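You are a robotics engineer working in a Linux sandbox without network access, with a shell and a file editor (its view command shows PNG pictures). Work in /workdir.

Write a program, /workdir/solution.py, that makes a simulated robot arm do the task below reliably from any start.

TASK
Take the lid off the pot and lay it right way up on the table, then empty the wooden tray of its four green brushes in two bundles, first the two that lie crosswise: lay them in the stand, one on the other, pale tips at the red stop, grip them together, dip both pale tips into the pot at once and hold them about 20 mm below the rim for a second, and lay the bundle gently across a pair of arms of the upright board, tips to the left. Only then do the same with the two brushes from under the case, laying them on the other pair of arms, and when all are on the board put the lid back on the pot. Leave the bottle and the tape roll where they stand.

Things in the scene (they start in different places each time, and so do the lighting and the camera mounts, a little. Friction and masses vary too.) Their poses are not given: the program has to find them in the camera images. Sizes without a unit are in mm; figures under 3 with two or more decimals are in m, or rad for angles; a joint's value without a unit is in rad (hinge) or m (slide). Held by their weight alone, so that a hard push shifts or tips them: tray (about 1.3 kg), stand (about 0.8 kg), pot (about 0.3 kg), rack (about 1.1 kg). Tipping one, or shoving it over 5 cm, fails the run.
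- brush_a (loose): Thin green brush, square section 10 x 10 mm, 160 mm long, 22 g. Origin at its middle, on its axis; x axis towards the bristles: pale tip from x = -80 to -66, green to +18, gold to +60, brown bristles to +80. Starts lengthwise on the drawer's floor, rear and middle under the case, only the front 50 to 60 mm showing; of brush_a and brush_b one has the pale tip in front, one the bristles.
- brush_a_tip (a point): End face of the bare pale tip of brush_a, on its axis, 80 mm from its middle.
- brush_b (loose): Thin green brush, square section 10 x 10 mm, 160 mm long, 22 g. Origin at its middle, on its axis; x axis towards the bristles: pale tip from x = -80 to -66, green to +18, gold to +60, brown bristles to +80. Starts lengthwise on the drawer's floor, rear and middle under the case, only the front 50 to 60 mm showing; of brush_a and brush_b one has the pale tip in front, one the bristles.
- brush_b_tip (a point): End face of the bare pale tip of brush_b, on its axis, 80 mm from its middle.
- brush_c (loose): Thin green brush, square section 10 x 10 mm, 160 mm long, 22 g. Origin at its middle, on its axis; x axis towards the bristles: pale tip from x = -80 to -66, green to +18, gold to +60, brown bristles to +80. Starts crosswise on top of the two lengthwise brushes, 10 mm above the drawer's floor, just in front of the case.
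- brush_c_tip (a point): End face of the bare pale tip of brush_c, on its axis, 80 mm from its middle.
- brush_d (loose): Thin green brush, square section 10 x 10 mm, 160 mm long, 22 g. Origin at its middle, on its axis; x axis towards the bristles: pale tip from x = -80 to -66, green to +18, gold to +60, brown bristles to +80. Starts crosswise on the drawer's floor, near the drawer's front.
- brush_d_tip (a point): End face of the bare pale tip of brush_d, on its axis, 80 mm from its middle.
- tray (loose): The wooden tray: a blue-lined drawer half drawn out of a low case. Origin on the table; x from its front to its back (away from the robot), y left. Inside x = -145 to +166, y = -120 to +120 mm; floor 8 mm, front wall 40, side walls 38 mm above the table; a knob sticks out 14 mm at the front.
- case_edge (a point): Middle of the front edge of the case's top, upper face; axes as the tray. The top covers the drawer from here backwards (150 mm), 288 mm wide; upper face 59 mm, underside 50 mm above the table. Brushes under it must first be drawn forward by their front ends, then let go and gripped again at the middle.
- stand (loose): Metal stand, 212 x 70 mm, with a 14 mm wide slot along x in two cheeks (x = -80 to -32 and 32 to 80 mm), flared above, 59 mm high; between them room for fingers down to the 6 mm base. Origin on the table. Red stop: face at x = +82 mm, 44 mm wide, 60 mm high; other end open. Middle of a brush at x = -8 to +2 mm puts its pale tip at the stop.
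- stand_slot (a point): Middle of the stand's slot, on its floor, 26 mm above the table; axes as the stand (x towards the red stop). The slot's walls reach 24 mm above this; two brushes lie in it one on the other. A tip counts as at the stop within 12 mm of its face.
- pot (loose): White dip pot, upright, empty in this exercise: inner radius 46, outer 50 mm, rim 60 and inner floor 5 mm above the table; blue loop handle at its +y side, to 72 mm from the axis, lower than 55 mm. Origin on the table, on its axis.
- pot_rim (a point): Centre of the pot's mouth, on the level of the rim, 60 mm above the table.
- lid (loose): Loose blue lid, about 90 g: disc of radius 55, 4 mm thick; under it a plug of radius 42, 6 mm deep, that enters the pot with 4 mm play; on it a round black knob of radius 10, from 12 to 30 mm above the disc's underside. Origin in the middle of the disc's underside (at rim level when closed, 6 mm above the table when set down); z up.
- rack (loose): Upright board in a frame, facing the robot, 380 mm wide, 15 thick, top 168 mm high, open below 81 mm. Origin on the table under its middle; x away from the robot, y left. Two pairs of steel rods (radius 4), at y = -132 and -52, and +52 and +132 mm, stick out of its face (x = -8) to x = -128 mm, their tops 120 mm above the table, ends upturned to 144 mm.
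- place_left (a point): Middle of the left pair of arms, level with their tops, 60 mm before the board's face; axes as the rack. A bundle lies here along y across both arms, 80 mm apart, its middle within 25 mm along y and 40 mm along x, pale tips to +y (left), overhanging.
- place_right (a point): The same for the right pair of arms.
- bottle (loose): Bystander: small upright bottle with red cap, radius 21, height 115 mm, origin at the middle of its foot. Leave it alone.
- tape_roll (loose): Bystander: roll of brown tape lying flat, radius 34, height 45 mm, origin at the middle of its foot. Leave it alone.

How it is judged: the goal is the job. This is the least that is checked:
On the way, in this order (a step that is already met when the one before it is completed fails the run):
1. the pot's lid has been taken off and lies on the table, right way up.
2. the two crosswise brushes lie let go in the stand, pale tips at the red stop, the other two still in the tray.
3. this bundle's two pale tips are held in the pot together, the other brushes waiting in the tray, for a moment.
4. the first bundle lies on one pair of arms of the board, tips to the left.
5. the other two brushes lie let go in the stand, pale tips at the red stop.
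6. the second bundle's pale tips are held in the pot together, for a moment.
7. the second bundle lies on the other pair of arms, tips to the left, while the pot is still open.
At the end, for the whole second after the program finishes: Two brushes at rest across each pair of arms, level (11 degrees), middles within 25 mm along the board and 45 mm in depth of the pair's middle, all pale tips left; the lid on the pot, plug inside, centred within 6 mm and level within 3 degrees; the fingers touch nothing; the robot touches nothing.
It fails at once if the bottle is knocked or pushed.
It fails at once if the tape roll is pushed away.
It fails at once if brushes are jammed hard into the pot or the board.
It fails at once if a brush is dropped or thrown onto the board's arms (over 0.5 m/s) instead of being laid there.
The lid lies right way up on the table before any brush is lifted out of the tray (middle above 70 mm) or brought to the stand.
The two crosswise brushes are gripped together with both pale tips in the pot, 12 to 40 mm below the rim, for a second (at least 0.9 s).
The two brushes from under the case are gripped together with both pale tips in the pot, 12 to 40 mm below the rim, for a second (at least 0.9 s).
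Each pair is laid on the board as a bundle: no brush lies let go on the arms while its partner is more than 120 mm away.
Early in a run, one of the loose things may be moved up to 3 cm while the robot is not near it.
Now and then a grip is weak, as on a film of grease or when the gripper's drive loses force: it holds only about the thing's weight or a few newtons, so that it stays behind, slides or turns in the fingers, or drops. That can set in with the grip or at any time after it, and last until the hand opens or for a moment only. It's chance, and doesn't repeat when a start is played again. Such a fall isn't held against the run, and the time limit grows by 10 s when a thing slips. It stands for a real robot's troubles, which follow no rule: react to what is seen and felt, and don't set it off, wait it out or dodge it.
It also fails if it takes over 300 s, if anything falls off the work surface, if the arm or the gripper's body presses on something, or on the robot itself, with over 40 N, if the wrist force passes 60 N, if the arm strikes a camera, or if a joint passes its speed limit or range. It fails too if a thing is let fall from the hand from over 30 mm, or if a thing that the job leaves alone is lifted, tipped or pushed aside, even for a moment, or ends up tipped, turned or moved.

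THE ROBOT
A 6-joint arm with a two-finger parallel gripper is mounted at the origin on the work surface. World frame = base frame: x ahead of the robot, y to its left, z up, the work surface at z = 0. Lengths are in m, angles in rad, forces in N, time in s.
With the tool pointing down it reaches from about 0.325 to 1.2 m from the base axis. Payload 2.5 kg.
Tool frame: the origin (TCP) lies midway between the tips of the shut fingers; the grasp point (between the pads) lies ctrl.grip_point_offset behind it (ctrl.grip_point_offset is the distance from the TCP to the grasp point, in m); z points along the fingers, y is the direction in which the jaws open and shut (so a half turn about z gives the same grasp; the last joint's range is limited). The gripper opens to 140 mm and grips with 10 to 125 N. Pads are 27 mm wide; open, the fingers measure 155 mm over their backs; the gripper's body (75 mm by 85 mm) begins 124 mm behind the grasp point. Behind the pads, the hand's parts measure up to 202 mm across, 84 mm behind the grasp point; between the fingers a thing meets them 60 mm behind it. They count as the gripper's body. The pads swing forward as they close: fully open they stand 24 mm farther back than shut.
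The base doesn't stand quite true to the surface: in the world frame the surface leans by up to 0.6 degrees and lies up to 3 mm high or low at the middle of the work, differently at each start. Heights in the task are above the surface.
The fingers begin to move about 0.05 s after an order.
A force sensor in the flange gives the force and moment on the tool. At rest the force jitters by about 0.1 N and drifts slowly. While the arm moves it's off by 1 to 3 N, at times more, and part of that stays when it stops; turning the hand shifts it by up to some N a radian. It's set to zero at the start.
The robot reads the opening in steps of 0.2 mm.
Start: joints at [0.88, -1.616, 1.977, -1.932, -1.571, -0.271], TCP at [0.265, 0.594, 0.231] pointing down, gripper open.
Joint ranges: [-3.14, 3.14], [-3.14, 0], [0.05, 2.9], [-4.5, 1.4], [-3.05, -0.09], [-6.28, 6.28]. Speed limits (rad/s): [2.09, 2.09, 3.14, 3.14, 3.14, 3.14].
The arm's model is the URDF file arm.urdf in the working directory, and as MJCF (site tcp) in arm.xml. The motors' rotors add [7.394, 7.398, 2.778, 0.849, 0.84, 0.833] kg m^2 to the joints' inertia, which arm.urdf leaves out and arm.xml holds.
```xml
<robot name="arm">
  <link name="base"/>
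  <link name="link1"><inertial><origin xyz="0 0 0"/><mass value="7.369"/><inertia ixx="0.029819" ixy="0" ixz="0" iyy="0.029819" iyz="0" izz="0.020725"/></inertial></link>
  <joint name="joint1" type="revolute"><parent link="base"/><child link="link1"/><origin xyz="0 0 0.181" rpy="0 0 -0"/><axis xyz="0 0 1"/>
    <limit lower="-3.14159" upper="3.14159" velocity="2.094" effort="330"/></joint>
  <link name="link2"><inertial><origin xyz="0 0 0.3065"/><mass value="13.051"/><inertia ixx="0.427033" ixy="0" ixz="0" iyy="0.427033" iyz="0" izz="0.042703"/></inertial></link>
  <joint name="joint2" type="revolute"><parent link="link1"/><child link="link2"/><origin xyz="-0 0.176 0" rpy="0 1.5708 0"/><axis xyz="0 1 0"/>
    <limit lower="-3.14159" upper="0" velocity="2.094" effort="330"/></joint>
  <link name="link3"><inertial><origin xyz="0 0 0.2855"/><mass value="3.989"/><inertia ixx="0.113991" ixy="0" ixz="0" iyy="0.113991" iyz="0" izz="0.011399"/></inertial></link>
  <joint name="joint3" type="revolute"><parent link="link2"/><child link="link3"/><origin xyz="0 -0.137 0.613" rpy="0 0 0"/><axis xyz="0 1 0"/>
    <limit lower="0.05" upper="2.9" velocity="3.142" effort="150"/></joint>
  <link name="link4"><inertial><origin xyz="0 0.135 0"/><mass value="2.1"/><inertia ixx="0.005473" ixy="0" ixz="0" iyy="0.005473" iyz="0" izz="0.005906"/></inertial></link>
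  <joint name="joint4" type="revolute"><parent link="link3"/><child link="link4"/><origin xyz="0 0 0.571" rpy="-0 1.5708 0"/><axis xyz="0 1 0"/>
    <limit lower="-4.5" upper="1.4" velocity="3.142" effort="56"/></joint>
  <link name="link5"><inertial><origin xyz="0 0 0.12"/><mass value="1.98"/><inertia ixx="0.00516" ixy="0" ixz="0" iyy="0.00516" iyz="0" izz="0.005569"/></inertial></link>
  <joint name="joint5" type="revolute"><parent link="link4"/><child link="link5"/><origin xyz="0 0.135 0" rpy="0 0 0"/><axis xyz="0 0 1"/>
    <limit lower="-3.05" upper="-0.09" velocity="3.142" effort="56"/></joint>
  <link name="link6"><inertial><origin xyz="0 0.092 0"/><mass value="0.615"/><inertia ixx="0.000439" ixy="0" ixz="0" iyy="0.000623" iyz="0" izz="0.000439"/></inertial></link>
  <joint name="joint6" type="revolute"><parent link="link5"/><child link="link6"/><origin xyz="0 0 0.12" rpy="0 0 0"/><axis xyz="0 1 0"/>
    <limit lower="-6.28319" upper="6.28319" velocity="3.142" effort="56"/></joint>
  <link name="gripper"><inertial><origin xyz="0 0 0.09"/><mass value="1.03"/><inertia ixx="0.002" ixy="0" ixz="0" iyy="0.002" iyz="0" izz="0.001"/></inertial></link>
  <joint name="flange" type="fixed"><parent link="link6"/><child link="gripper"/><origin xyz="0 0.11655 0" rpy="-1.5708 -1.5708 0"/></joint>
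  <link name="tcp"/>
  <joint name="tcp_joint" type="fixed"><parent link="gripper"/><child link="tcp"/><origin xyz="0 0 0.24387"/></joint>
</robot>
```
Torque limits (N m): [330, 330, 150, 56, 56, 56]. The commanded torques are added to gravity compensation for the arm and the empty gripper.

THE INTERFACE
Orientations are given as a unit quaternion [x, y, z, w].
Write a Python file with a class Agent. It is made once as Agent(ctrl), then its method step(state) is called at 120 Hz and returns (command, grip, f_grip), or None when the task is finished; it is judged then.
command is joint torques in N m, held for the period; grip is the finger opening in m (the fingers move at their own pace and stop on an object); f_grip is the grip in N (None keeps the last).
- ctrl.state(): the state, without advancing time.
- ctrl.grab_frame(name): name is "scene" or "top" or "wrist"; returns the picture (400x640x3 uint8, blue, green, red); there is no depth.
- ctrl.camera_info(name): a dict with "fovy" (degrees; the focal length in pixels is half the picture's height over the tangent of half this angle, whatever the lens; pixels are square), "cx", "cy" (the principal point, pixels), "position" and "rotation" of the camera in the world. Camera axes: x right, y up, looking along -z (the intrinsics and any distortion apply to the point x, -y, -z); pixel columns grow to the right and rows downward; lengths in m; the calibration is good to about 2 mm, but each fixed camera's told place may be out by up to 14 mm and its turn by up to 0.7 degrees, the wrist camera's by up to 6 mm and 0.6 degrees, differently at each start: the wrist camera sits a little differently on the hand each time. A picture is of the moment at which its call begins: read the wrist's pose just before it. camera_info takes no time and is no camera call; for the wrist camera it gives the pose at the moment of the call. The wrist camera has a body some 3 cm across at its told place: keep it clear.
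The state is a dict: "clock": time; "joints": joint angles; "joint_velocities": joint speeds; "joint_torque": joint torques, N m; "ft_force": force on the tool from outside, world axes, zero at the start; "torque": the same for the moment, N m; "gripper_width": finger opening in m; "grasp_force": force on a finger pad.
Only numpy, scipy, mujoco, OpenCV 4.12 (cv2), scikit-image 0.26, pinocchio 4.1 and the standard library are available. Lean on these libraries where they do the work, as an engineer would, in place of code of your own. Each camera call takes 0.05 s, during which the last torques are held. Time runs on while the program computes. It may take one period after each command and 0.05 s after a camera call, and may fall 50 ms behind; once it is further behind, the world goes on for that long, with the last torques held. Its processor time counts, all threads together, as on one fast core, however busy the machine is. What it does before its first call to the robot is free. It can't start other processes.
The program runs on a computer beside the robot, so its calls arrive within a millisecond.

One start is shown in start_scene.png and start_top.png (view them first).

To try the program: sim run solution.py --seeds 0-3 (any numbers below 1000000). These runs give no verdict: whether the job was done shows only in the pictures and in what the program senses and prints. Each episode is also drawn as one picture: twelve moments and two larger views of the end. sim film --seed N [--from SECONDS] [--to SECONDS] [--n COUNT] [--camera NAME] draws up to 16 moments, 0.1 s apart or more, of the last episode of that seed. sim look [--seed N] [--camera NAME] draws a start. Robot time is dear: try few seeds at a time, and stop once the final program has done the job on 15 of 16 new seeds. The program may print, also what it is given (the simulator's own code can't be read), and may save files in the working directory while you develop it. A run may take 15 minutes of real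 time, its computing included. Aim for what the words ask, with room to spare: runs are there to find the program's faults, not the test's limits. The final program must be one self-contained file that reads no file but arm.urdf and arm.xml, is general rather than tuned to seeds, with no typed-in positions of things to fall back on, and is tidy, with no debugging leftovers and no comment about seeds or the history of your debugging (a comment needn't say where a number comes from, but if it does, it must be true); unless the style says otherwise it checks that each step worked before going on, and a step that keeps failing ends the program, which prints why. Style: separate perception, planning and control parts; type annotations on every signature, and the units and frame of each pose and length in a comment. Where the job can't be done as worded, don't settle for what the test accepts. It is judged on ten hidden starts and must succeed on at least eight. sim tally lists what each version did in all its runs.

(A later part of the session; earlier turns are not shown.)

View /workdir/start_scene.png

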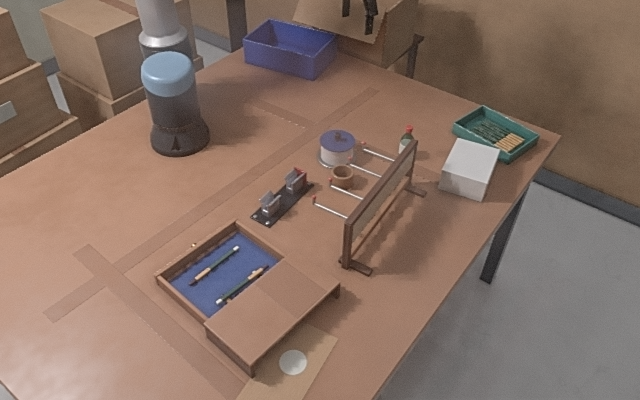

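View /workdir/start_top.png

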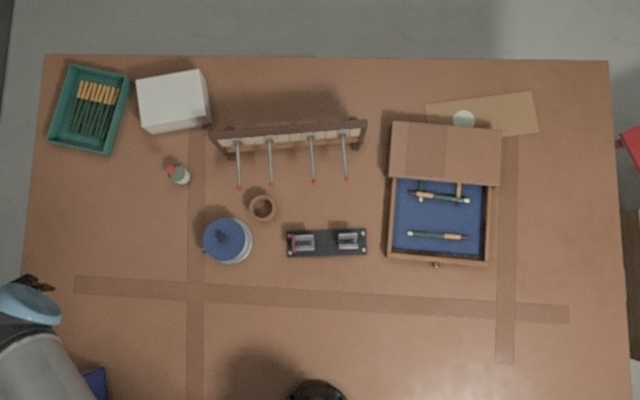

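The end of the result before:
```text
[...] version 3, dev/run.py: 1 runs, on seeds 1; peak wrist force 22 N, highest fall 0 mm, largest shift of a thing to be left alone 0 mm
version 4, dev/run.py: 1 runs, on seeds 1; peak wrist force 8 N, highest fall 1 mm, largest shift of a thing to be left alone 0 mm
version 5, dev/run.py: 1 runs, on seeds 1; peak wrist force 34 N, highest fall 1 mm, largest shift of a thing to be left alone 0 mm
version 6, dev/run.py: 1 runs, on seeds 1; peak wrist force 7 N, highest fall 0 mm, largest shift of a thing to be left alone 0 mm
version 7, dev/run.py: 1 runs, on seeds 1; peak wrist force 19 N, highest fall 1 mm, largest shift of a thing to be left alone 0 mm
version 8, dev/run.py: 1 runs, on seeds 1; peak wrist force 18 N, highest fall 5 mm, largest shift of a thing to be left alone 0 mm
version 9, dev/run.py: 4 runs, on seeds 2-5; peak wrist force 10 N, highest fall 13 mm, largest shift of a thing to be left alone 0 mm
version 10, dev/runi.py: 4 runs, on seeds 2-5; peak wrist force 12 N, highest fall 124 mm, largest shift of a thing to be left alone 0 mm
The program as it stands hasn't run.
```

```bash
cd /workdir && sed -n 520,900p solution.py
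```

```bash
cd /workdir && cat dev/src/4_planning.py
```

```bash
cd /workdir && cat dev/src/5_job.py
```

```text
# ======================================================================================
# Perception
# ======================================================================================

LUMA, WARM, GREEN = np.eye(3)  # unit weights on the three feature channels
OPAQUE = 5.0  # m, a height that hides everything
RANDOM = np.random.default_rng(0)


@dataclass
class View:
    """A picture and the camera that took it."""
    features: Array  # per pixel: brightness, red against blue, green against both, height (m) below which all is hidden
    origin: Array  # m
    rotation: Array  # camera axes: x right, y down, z ahead
    focal: float  # pixels
    centre: Array  # pixels

    def project(self, points: Array) -> Array:
        """Pixel positions of points (m)."""
        local = (points - self.origin.astype(points.dtype)) @ self.rotation.astype(points.dtype)
        return local[..., :2] * (self.focal / np.maximum(local[..., 2:], 0.01)) + self.centre.astype(points.dtype)

    def sample(self, points: Array) -> Array:
        """Features at points (n, m, 3) in m."""
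        return cv2.remap(self.features, self.project(points.astype(np.float32)), None, cv2.INTER_LINEAR,
                         borderValue=(0, 0, 0, OPAQUE))

    def shows(self, point: Array) -> bool:
        """Whether a point (m) is in the picture and not behind the hand."""
        return bool(self.sample(point[None, None])[0, 0, 3] < 1)

    def on_level(self, pixels: Array, height: Any) -> Array:
        """The points (m) seen at these pixels if they lie at `height` (m)."""
        rays = np.c_[(pixels - self.centre) / self.focal, np.ones(len(pixels))] @ self.rotation.T
        return self.origin + rays * ((height - self.origin[2]) / rays[:, 2])[:, None]

    def adjust(self, correction: Array) -> None:
        """Move the camera to the pose `correction`, given in its present frame."""
        self.origin, self.rotation = self.origin + self.rotation @ correction[:3], self.rotation @ axes(correction)

    def cover(self, frame: Array, boxes: Iterable[Box], opaque: bool = False) -> None:
        """Note that boxes, given in the frame `frame`, hide what is below their tops, or everything if `opaque`."""
        ceiling = np.zeros(self.features.shape[:2], np.float32)
        signs = np.array(list(itertools.product((-1, 1), (-1, 1), (-1, 1) if opaque else (1,))))
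        corners = [outward(frame, outward(pose, signs * (half + 0.002 * opaque))) for pose, half in boxes]
        for points in sorted(corners, key=lambda points: points[:, 2].max()):
            outline = cv2.convexHull(self.project(points).round().astype(np.int32))
            cv2.fillConvexPoly(ceiling, outline, OPAQUE if opaque else points[:, 2].max())
        np.maximum(self.features[..., 3], ceiling, out=self.features[..., 3])


def make_view(picture: Array, info: dict[str, Any], table: Array) -> View:
    """A view from a picture and its camera_info; `table` is the table frame's pose in the base frame."""
    blue, green, red = cv2.split(picture.astype(np.float32))
    total = blue + green + red + 30
    features = cv2.merge([np.log(total / 400), (red - blue) / total, (2 * green - red - blue) / total,
                          np.zeros_like(total)])
    told = axes(table).T @ Rotation.from_quat(info["rotation"]).as_matrix() @ TOOL_DOWN
    focal = picture.shape[0] / 2 / np.tan(np.radians(info["fovy"]) / 2)
    return View(features, inward(table, info["position"]), told, float(focal), np.array([info["cx"], info["cy"]]))


def contrast(view: View, inside: Array, outside: Array, weights: Array) -> tuple[Array, Array]:
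    """For pairs of points (m) across edges: how well each shows its expected step (-1 to 1), and if it is in view."""
    inner, outer = view.sample(inside), view.sample(outside)
    seen = (np.maximum(inner[..., 3], outer[..., 3]) < inside[..., 2] + 0.012).astype(np.float32)
    step = np.einsum("nmc,mc->nm", inner[..., :3] - outer[..., :3], weights.astype(np.float32))
    return np.tanh(step) * seen, seen


def refine(score: Callable[[Array, float], Array], poses: Array, spread: Array, rounds: int = 9) -> Array:
    """The best pose by a shrinking random search from `poses`; `spread` is the first step, per coordinate."""
    for scale in 0.62 ** np.arange(rounds):
        elite = poses[np.argsort(-score(poses, scale))[:8]]
        poses = np.vstack([elite, np.resize(elite, (96, 6)) + scale * spread * RANDOM.normal(size=(96, 6))])
    return poses[np.argmax(score(poses, 0.0))]


# An outline has one row per edge sample: point (m, in the thing's frame), outward normal, feature
# weights of the step from outside to inside, and the farthest (m) to look to either side.

def edge(start: Sequence[float], end: Sequence[float], count: int, weights: Array, reach: float = 12) -> Array:
    """Outline rows along a level edge (mm) whose inside is on its left."""
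    points = np.linspace(start, end, 2 * count + 1)[1::2] / 1000
    along = np.subtract(end, start) / np.linalg.norm(np.subtract(end, start))
    return np.c_[points, np.tile([along[1], -along[0], 0.0, *weights, reach / 1000], (count, 1))]


def rectangle(x: Sequence[float], y: Sequence[float], z: float, counts: Sequence[int], weights: Array,
              reach: float = 12) -> Array:
    """Outline rows round a level rectangle (mm), with `counts` samples on the sides along x and along y."""
    corners = [(x[0], y[0], z), (x[1], y[0], z), (x[1], y[1], z), (x[0], y[1], z)]
    return np.vstack([edge(corners[i], corners[(i + 1) % 4], counts[i % 2], weights, reach) for i in range(4)])


def circle(centre: Sequence[float], radius: float, count: int, weights: Array, reach: float = 12) -> Array:
    """Outline rows round a level circle (mm)."""
    angles = 2 * np.pi * np.arange(count) / count
    normals = np.c_[np.cos(angles), np.sin(angles), np.zeros(count)]
    return np.c_[(centre + radius * normals) / 1000, normals, np.tile([*weights, reach / 1000], (count, 1))]


OUTLINES: dict[str, Array] = {
    "tray": np.vstack([
        edge((45, -120, 59), (45, 120, 59), 16, -5 * WARM),
        *(edge(start, end, 8, -5 * WARM) for x, z in ((-142, 8), (-146, 39)) for start, end in (
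            ((45, 120, z), (x, 120, z)), ((x, 120, z), (x, -120, z)), ((x, -120, z), (45, -120, z))))]),
    "stand": np.vstack([
        rectangle((-106, 106), (-35, 35), 4, (16, 6), -10 * WARM - LUMA),
        rectangle((81, 88), (-22, 22), 60, (1, 5), -12 * GREEN, 4),
        *(circle((x, y, 7), 5, 6, 2 * LUMA, 4) for x in (-99, 99) for y in (-22.5, 22.5))]),
    "lid": np.vstack([circle((0, 0, 3), 55, 40, -7 * WARM), circle((0, 0, 28), 10, 16, 8 * WARM, 8)]),
    "pot": np.vstack([circle((0, 0, 60), 50, 32, 3 * LUMA, 2), circle((0, 0, 60), 46, 32, -3 * LUMA, 2),
                      circle((0, 0, 2), 60, 32, -10 * WARM)]),
    "handle": rectangle((-3.5, 3.5), (57, 71), 48, (0, 6), -8 * WARM, 3),
    "rack": np.vstack([
        *(circle(end * 1000, 5.5, 8, -12 * GREEN, 6) for end in ROD_ENDS),
        *(rectangle((-120, -20), (y - 4, y + 4), 116, (5, 0), -8 * WARM, 5) for y in ROD_ENDS[:, 1] * 1000)]),
    "bottle": circle((0, 0, 103), 11, 16, -6 * GREEN, 10),
    "tape": np.vstack([circle((0, 0, 45), 26, 24, -3 * LUMA, 6), circle((0, 0, 22), 35, 24, -1.5 * LUMA)]),
}


def fit_outline(name: str, views: Sequence[View], guess: Array, span: Array) -> tuple[Array, float]:
    """The pose of a thing within `span` of the pose `guess`, and the fit's quality (at most 1)."""
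    outline = OUTLINES[name].astype(np.float32)
    points, normals, weights, reach = outline[:, :3], outline[:, 3:6], outline[:, 6:9], outline[:, 9:]
    leverage = np.abs(points[:, :2]).max()  # m that the outline moves per rad
    spread = np.minimum(span, 0.008 * np.r_[1.0, 1.0, 1.5, np.full(3, 1 / leverage)])

    def responses(poses: Array, scale: float) -> tuple[Array, Array]:
        """Summed contrast and number of samples in view for each pose; `scale` widens the edges."""
        turns, shifts = axes(poses).astype(np.float32).swapaxes(1, 2), poses[:, None, :3].astype(np.float32)
        total = np.zeros((2, len(poses)))
        for view in views:
            pixel = abs(view.origin[2] - guess[2]) / view.focal  # m
            gap = normals * np.minimum(reach, np.float32(1.7 * pixel + 0.009 * scale))
            total += np.sum(contrast(view, (points - gap) @ turns + shifts, (points + gap) @ turns + shifts,
                                     weights), axis=2)
        return total[0], total[1]

    grid = np.meshgrid(*(np.linspace(-s, s, 2 * round(s / (1.1 * step)) + 1) if s > 0.55 * step else [0.0]
                         for s, step in zip(span, spread + 1e-9)))
    starts = guess + np.stack(grid, -1).reshape(-1, 6)
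    scores = np.concatenate([responses(part, 1.0)[0] for part in np.array_split(starts, len(starts) // 1000 + 1)])
    pose = refine(lambda poses, scale: responses(poses, scale)[0], starts[np.argsort(-scores)[:100]], 0.6 * spread)
    total, seen = responses(pose[None], 0.1)
    return pose, float(total[0] / max(seen[0], 0.3 * len(points) * len(views)))


def fit_handle(views: Sequence[View], pot: Array) -> Array:
    """The pose `pot`, turned so that its handle is where the views show it."""
    return fit_outline("handle", views, pot, np.array([0, 0, 0, np.pi, 0, 0]))[0]


def find_rod_ends(view: View, rack: Array) -> dict[int, Array]:
    """Pixel positions of the red balls near where the pose `rack` puts them, by index into ROD_ENDS."""
    redness = -view.features[..., 2]
    _, labels, stats, middles = cv2.connectedComponentsWithStats((redness > 0.11).astype(np.uint8))
    found = {}
    for index, end in enumerate(outward(rack, ROD_ENDS)):
        scale = view.focal / np.linalg.norm(end - view.origin)  # pixels per m
        misses = np.linalg.norm(middles - view.project(end), axis=1)
        for label in np.flatnonzero(misses < 0.025 * scale):
            if 0.003 * scale < np.sqrt(stats[label, cv2.CC_STAT_AREA] / np.pi) < 0.009 * scale:
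                rows, columns = np.nonzero(labels == label)
                weights = np.minimum(redness[rows, columns], 0.17) - 0.11
                pixel = np.average(np.c_[columns, rows], axis=0, weights=weights)
                if view.sample(view.on_level(pixel + 9 * np.array([[1, 0], [0, 1], [-1, 0], [0, -1]]), 0)[None]
                               )[..., 3].max() == 0:
                    found[index] = pixel
    return found


def calibrate(views: Sequence[View], rack: Array) -> tuple[Array, Array] | None:
    """Adjust the wrist camera's mount to uncorrected views of the rack's red balls.

    Returns the true camera's pose in the told one's frame and the rack's pose, or None for a poor fit.
    """
    sightings = [(view, index, pixel) for view in views for index, pixel in find_rod_ends(view, rack).items()]
    if len(sightings) < 2.5 * len(views):
        return None

    def misses(unknowns: Array) -> Array:
        """Pixel errors, then a weak pull towards the told mount and an upright rack."""
        correction, turn = unknowns[:6], axes(unknowns[:6])
        ends = outward(unknowns[6:], ROD_ENDS)
        errors = []
        for view, index, pixel in sightings:
            local = ((ends[index] - view.origin) @ view.rotation - correction[:3]) @ turn
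            errors.append(local[:2] / local[2] * view.focal + view.centre - pixel)
        return np.r_[np.ravel(errors), 30 * correction, 1000 * unknowns[10]]

    result = least_squares(misses, np.r_[np.zeros(6), rack], loss="cauchy", f_scale=0.5, x_scale=0.01)
    if np.percentile(np.abs(result.fun[:-7]), 85) > 0.7:
        return None
    return result.x[:6], result.x[6:]


def brush_marks() -> Array:
    """Edge samples of a brush, one per row: x (m), side (share of the half width), the outward
    direction (along, sideways), and the feature weights of the step from outside to inside."""
    sections = [(np.linspace(-77, -69, 3), 1.0, 2.5 * LUMA), (np.linspace(-60, 12, 10), 1.0, 14 * GREEN),
                (np.linspace(23, 55, 6), 1.0, 10 * GREEN + LUMA), (np.linspace(66, 76, 2), 0.75, -6 * GREEN)]
    steps = [(-80, -1, 3 * LUMA), (-66, 1, 2.5 * LUMA), (18, -1, 1.5 * LUMA + 3 * WARM), (60, 1, 2.5 * LUMA)]
    return np.array(
        [[x / 1000, side * width, 0, side, *weights] for xs, width, weights in sections for x in xs for side in (-1, 1)]
        + [[x / 1000, side, way, 0, *weights] for x, way, weights in steps for side in np.linspace(-0.45, 0.45, 4)],
        np.float32)


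BRUSH_MARKS = brush_marks()
MIRRORS = [box(x, (-12, 12), (55, 59)) for x in ((-54, -32), (32, 58))]  # where the slot's walls reflect a brush
BRUSH_SPINE = np.r_[np.linspace(-0.060, 0.012, 10), np.linspace(0.024, 0.054, 5)]  # x (m) in the green and the gold


def brush_colours(view: View, points: Array) -> tuple[Array, Array]:
    """For points (m) at BRUSH_SPINE: how well each shows its part's colour (-1 to 1), and if it is in view."""
    _, warm, green, ceiling = np.moveaxis(view.sample(points), -1, 0)
    seen = ceiling < points[..., 2] + 0.012
    margin = np.where(BRUSH_SPINE < 0.018, np.minimum(40 * (green - 0.035), 20 * (0.1 - warm)),
                      np.minimum(50 * (green + 0.02), 20 * (warm - 0.06)))
    return np.tanh(margin) * seen, seen


def brush_evidence(views: Sequence[View], poses: Array, scale: float) -> tuple[Array, Array]:
    """Summed agreement and number of samples in view for each brush pose; `scale` widens the edges."""
    along, level, top = np.moveaxis(axes(poses), -1, 0)
    x, side, out_along, out_side = BRUSH_MARKS[:, :4].T
    total = np.zeros((2, len(poses)))
    for view in views:
        across = np.cross(view.origin - poses[:, :3], along)
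        across /= np.linalg.norm(across, axis=1, keepdims=True)
        half = 0.0047 * (np.abs(np.sum(across * level, axis=1)) + np.abs(np.sum(across * top, axis=1)))
        basis = np.stack([poses[:, :3], along, across * half[:, None], across, np.cross(along, across)], 1)
        blur = min(0.002, 1.8 * float(np.linalg.norm(view.origin - poses[0, :3])) / view.focal)  # m
        inside, outside = (
            np.stack([np.ones_like(x), x + gap * out_along, side, gap * out_side, 0.002 + 0.003 * np.abs(out_along)], 1)
            @ basis.astype(np.float32) for gap in (-blur - 0.002 * scale, blur + 0.003 * scale))
        total += np.sum(contrast(view, inside, outside, BRUSH_MARKS[:, 4:]), axis=2)
        total += np.sum(brush_colours(view, poses[:, None, :3] + BRUSH_SPINE[:, None] * along[:, None]), axis=2)
    return total[0], total[1]


def brush_score(views: Sequence[View], poses: Array, scale: float) -> Array:
    """Evidence for each brush pose, less a charge for each sample in view."""
    total, seen = brush_evidence(views, poses, scale)
    return total - 0.2 * seen


def brush_guesses(view: View, middle: Array, radius: float, count: int) -> Array:
    """Random brush poses through the greenish ridges of a view, within `radius` (m) of the point `middle`."""
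    green = cv2.GaussianBlur(view.features[..., 2], (0, 0), 1.5)
    ridge = cv2.morphologyEx(green, cv2.MORPH_TOPHAT, np.ones((31, 31)))
    crest = green > cv2.dilate(green, np.ones((7, 7))) - 0.012
    rows, columns = np.nonzero((green > 0.005) & (ridge > 0.03) & crest & (view.features[..., 3] < 1))
    ceiling = view.features[rows, columns, 3]
    near = np.linalg.norm((view.on_level(np.c_[columns, rows], ceiling) - middle)[:, :2], axis=1) < radius
    if not near.any():
        return np.zeros((0, 6))
    chosen = RANDOM.choice(np.flatnonzero(near), count)
    rows, columns, pixels = rows[chosen], columns[chosen], np.c_[columns, rows][chosen]
    dx, dy = (cv2.Sobel(green, cv2.CV_32F, *order) for order in ((1, 0), (0, 1)))
    xx, xy = (cv2.GaussianBlur(product, (0, 0), 6)[rows, columns] for product in (dx * dx - dy * dy, 2 * dx * dy))
    angle = 0.5 * np.arctan2(xy, xx) + np.pi * (0.5 + RANDOM.integers(0, 2, count))
    kind = RANDOM.random(count)
    height = np.where(kind < 0.4, ceiling[chosen] + RANDOM.choice([0.005, 0.015], count),
                      RANDOM.uniform(0.005, 0.14, count))
    rise = np.where(kind < 0.7, 0.0, RANDOM.uniform(-0.007, 0.007, count))  # m over ten pixels
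    point = view.on_level(pixels, height)
    along = view.on_level(pixels + 10 * np.c_[np.cos(angle), np.sin(angle)], height + rise) - point
    along /= np.linalg.norm(along, axis=1, keepdims=True)
    return np.c_[point + along * RANDOM.uniform(-0.055, 0.06, (count, 1)),
                 np.arctan2(along[:, 1], along[:, 0]), -np.arcsin(along[:, 2]), np.zeros(count)]


def fit_brush(views: Sequence[View], scene: Scene, guesses: Array) -> Array:
    """The best brush pose near the best of `guesses`.

    A brush is taken to lie flat, with a pitch of exactly zero, unless the views clearly show it in
    another pose that is not inside or above everything.
    """
    spread = np.array([0.003, 0.003, 0.006, 0.04, 0.06, 0.0])
    score = partial(brush_score, views)
    rough = refine(score, guesses, spread, rounds=4)
    slides = rough + np.outer(np.arange(-0.08, 0.08, 0.002), make_pose(axes(rough)[:, 0]))
    free = refine(score, np.vstack([slides, slides * [1, 1, 1, 1, -1, 1] + FLIP]), 0.7 * spread, rounds=8)
    ray = free[:3] - np.mean([view.origin for view in views], axis=0)
    yaw, flat_spread = free[3], spread * [0.7, 0.7, 0, 0.4, 0, 0]
    if in_slot(scene, free):
        yaw, flat_spread[3] = scene["stand"][3] + np.pi * round((yaw - scene["stand"][3]) / np.pi), 0.0
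    trust = 0.7 if in_slot(scene, free) and abs(free[4]) < 0.12 else 0.95  # the slot's walls mislead
    options = [(trust * score(free[None], 0.0)[0] - 1.5, free)]
    for height in support_height(scene, free) + BRUSH_SIDE * np.array([0.5, 1.5]):
        if abs(free[4]) < 0.45 and abs(free[2] - height) < 0.03:
            start = make_pose(free[:3] + ray * (height - free[2]) / ray[2], yaw)
            flat = refine(score, start[None], flat_spread, rounds=7)
            options.append((score(flat[None], 0.0)[0], flat))

    def merit(option: tuple[float, Array]) -> float:
        """An option's score, less a charge for each mm that it is sunk into things or floats."""
        gap = scene.brush_clearance(option[1])
        return option[0] - 1500 * max(0.0, -gap - 0.002, gap - 0.012)

    return max(options, key=merit)[1]


def find_brushes(views: Sequence[View], scene: Scene, middle: Array, radius: float) -> list[Array]:
    """Poses of the brushes within about `radius` (m) of the point `middle`, highest first."""
    for view in views:
        view.cover(scene["stand"], MIRRORS)
        for name in scene.poses.keys() - {"table"}:
            view.cover(scene[name], SOLIDS[name], opaque=name == "bottle")
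    guesses = np.vstack([brush_guesses(view, middle, radius, 2500) for view in views])
    scene.brushes, found = [], []
    for _ in range(4 if len(guesses) else 0):
        parts = np.array_split(guesses, len(guesses) // 500 + 1)
        scores = np.concatenate([brush_score(views, part, 1.0) for part in parts])
        if scores.max() < 2.0:
            break
        guesses = guesses[np.argsort(-scores)[:2000]]
        pose = fit_brush(views, scene, guesses[:60])
        total, seen = brush_evidence(views, pose[None], 0.0)
        if total[0] < max(9.0 * len(views), 0.42 * seen[0]):
            break
        if -0.006 < scene.brush_clearance(pose) < 0.025:
            found.append(pose)
        for view in views:
            view.cover(pose, SOLIDS["brush"], opaque=True)
    for pose in [pose for pose in found if layer(scene, pose) == 1]:
        scene.brushes = [other for other in found if other is not pose]
        if scene.brush_clearance(pose - 0.003 * UP) > 0.001:  # it rests on a brush that it hides
            found.append(pose - BRUSH_SIDE * UP)
    scene.brushes = []
    return sorted(found, key=lambda brush: -brush[2])


def find_held_brush(view: View, hand: Array, expected: Array) -> tuple[Array, float]:
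    """Where a brush lies in the fingers, given that it was at `expected`, and the fit's quality.

    `expected` and the result are in the frame of the hand pose `hand`. One view gives the slide along
    the brush and the turn between the pads, but not the depth.
    """
    def placed(changes: Array) -> Array:
        """Brush poses for changes (slide, 0, 0, 0, turn, 0) to the expected one."""
        turns = axes(start) @ axes(changes)
        return np.c_[start[:3] + turns[:, :, 0] * changes[:, :1], Rotation.from_matrix(turns).as_euler("ZYX")]

    def score(changes: Array, scale: float) -> Array:
        """The score, with a slight preference for no turn."""
        return brush_score([view], placed(changes), scale) - 8 * np.abs(changes[:, 4])

    start = compose(hand, expected)
    grid = [make_pose([slide, 0, 0], pitch=turn) for slide in np.arange(-0.06, 0.06, 0.002)
            for turn in np.linspace(-0.9, 0.9, 13)]
    pose = placed(refine(score, np.array(grid), np.array([0.002, 0, 0, 0, 0.08, 0]), rounds=6)[None])
    total, seen = brush_evidence([view], pose, 0.0)
    return relative(hand, pose[0]), float(total[0] / max(seen[0], 12))


def is_bare(view: View, points: Array, radius: float) -> Array:
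    """Whether the table's own colour is all that shows within `radius` (m) of each of the points (m)."""
    offsets = np.array([[x, y, 0] for x in np.linspace(-1, 1, 11) for y in np.linspace(-1, 1, 11) if np.hypot(x, y) <= 1])
    warmth = view.sample(points[:, None] + radius * offsets)[..., 1]
    return (warmth > 0.4 * np.median(warmth)).all(axis=1)


# ======================================================================================
# Planning
# ======================================================================================

HOME_YAW = np.pi / 2  # rad; the hand's yaw stays within half a turn of this
CARRY_HEIGHT = 0.095  # m; with the TCP this high a brush passes over tray, stand and pot
CLEAR_HEIGHT = 0.19  # m; with the TCP this high the hand passes over everything
BRUSH_OPENING, LID_OPENING = 0.024, 0.045  # m
TIP_LIFT = 0.002  # m that the fingertips stay above a single brush's underside
HALF_HEIGHT = {"brush": BRUSH_SIDE / 2, "bundle": BRUSH_SIDE, "lid": LID_PLUG}  # m from a load's origin to its foot
DIP_PITCH, DIP_DEPTH = np.radians(48), 0.021  # rad, m below the rim
```

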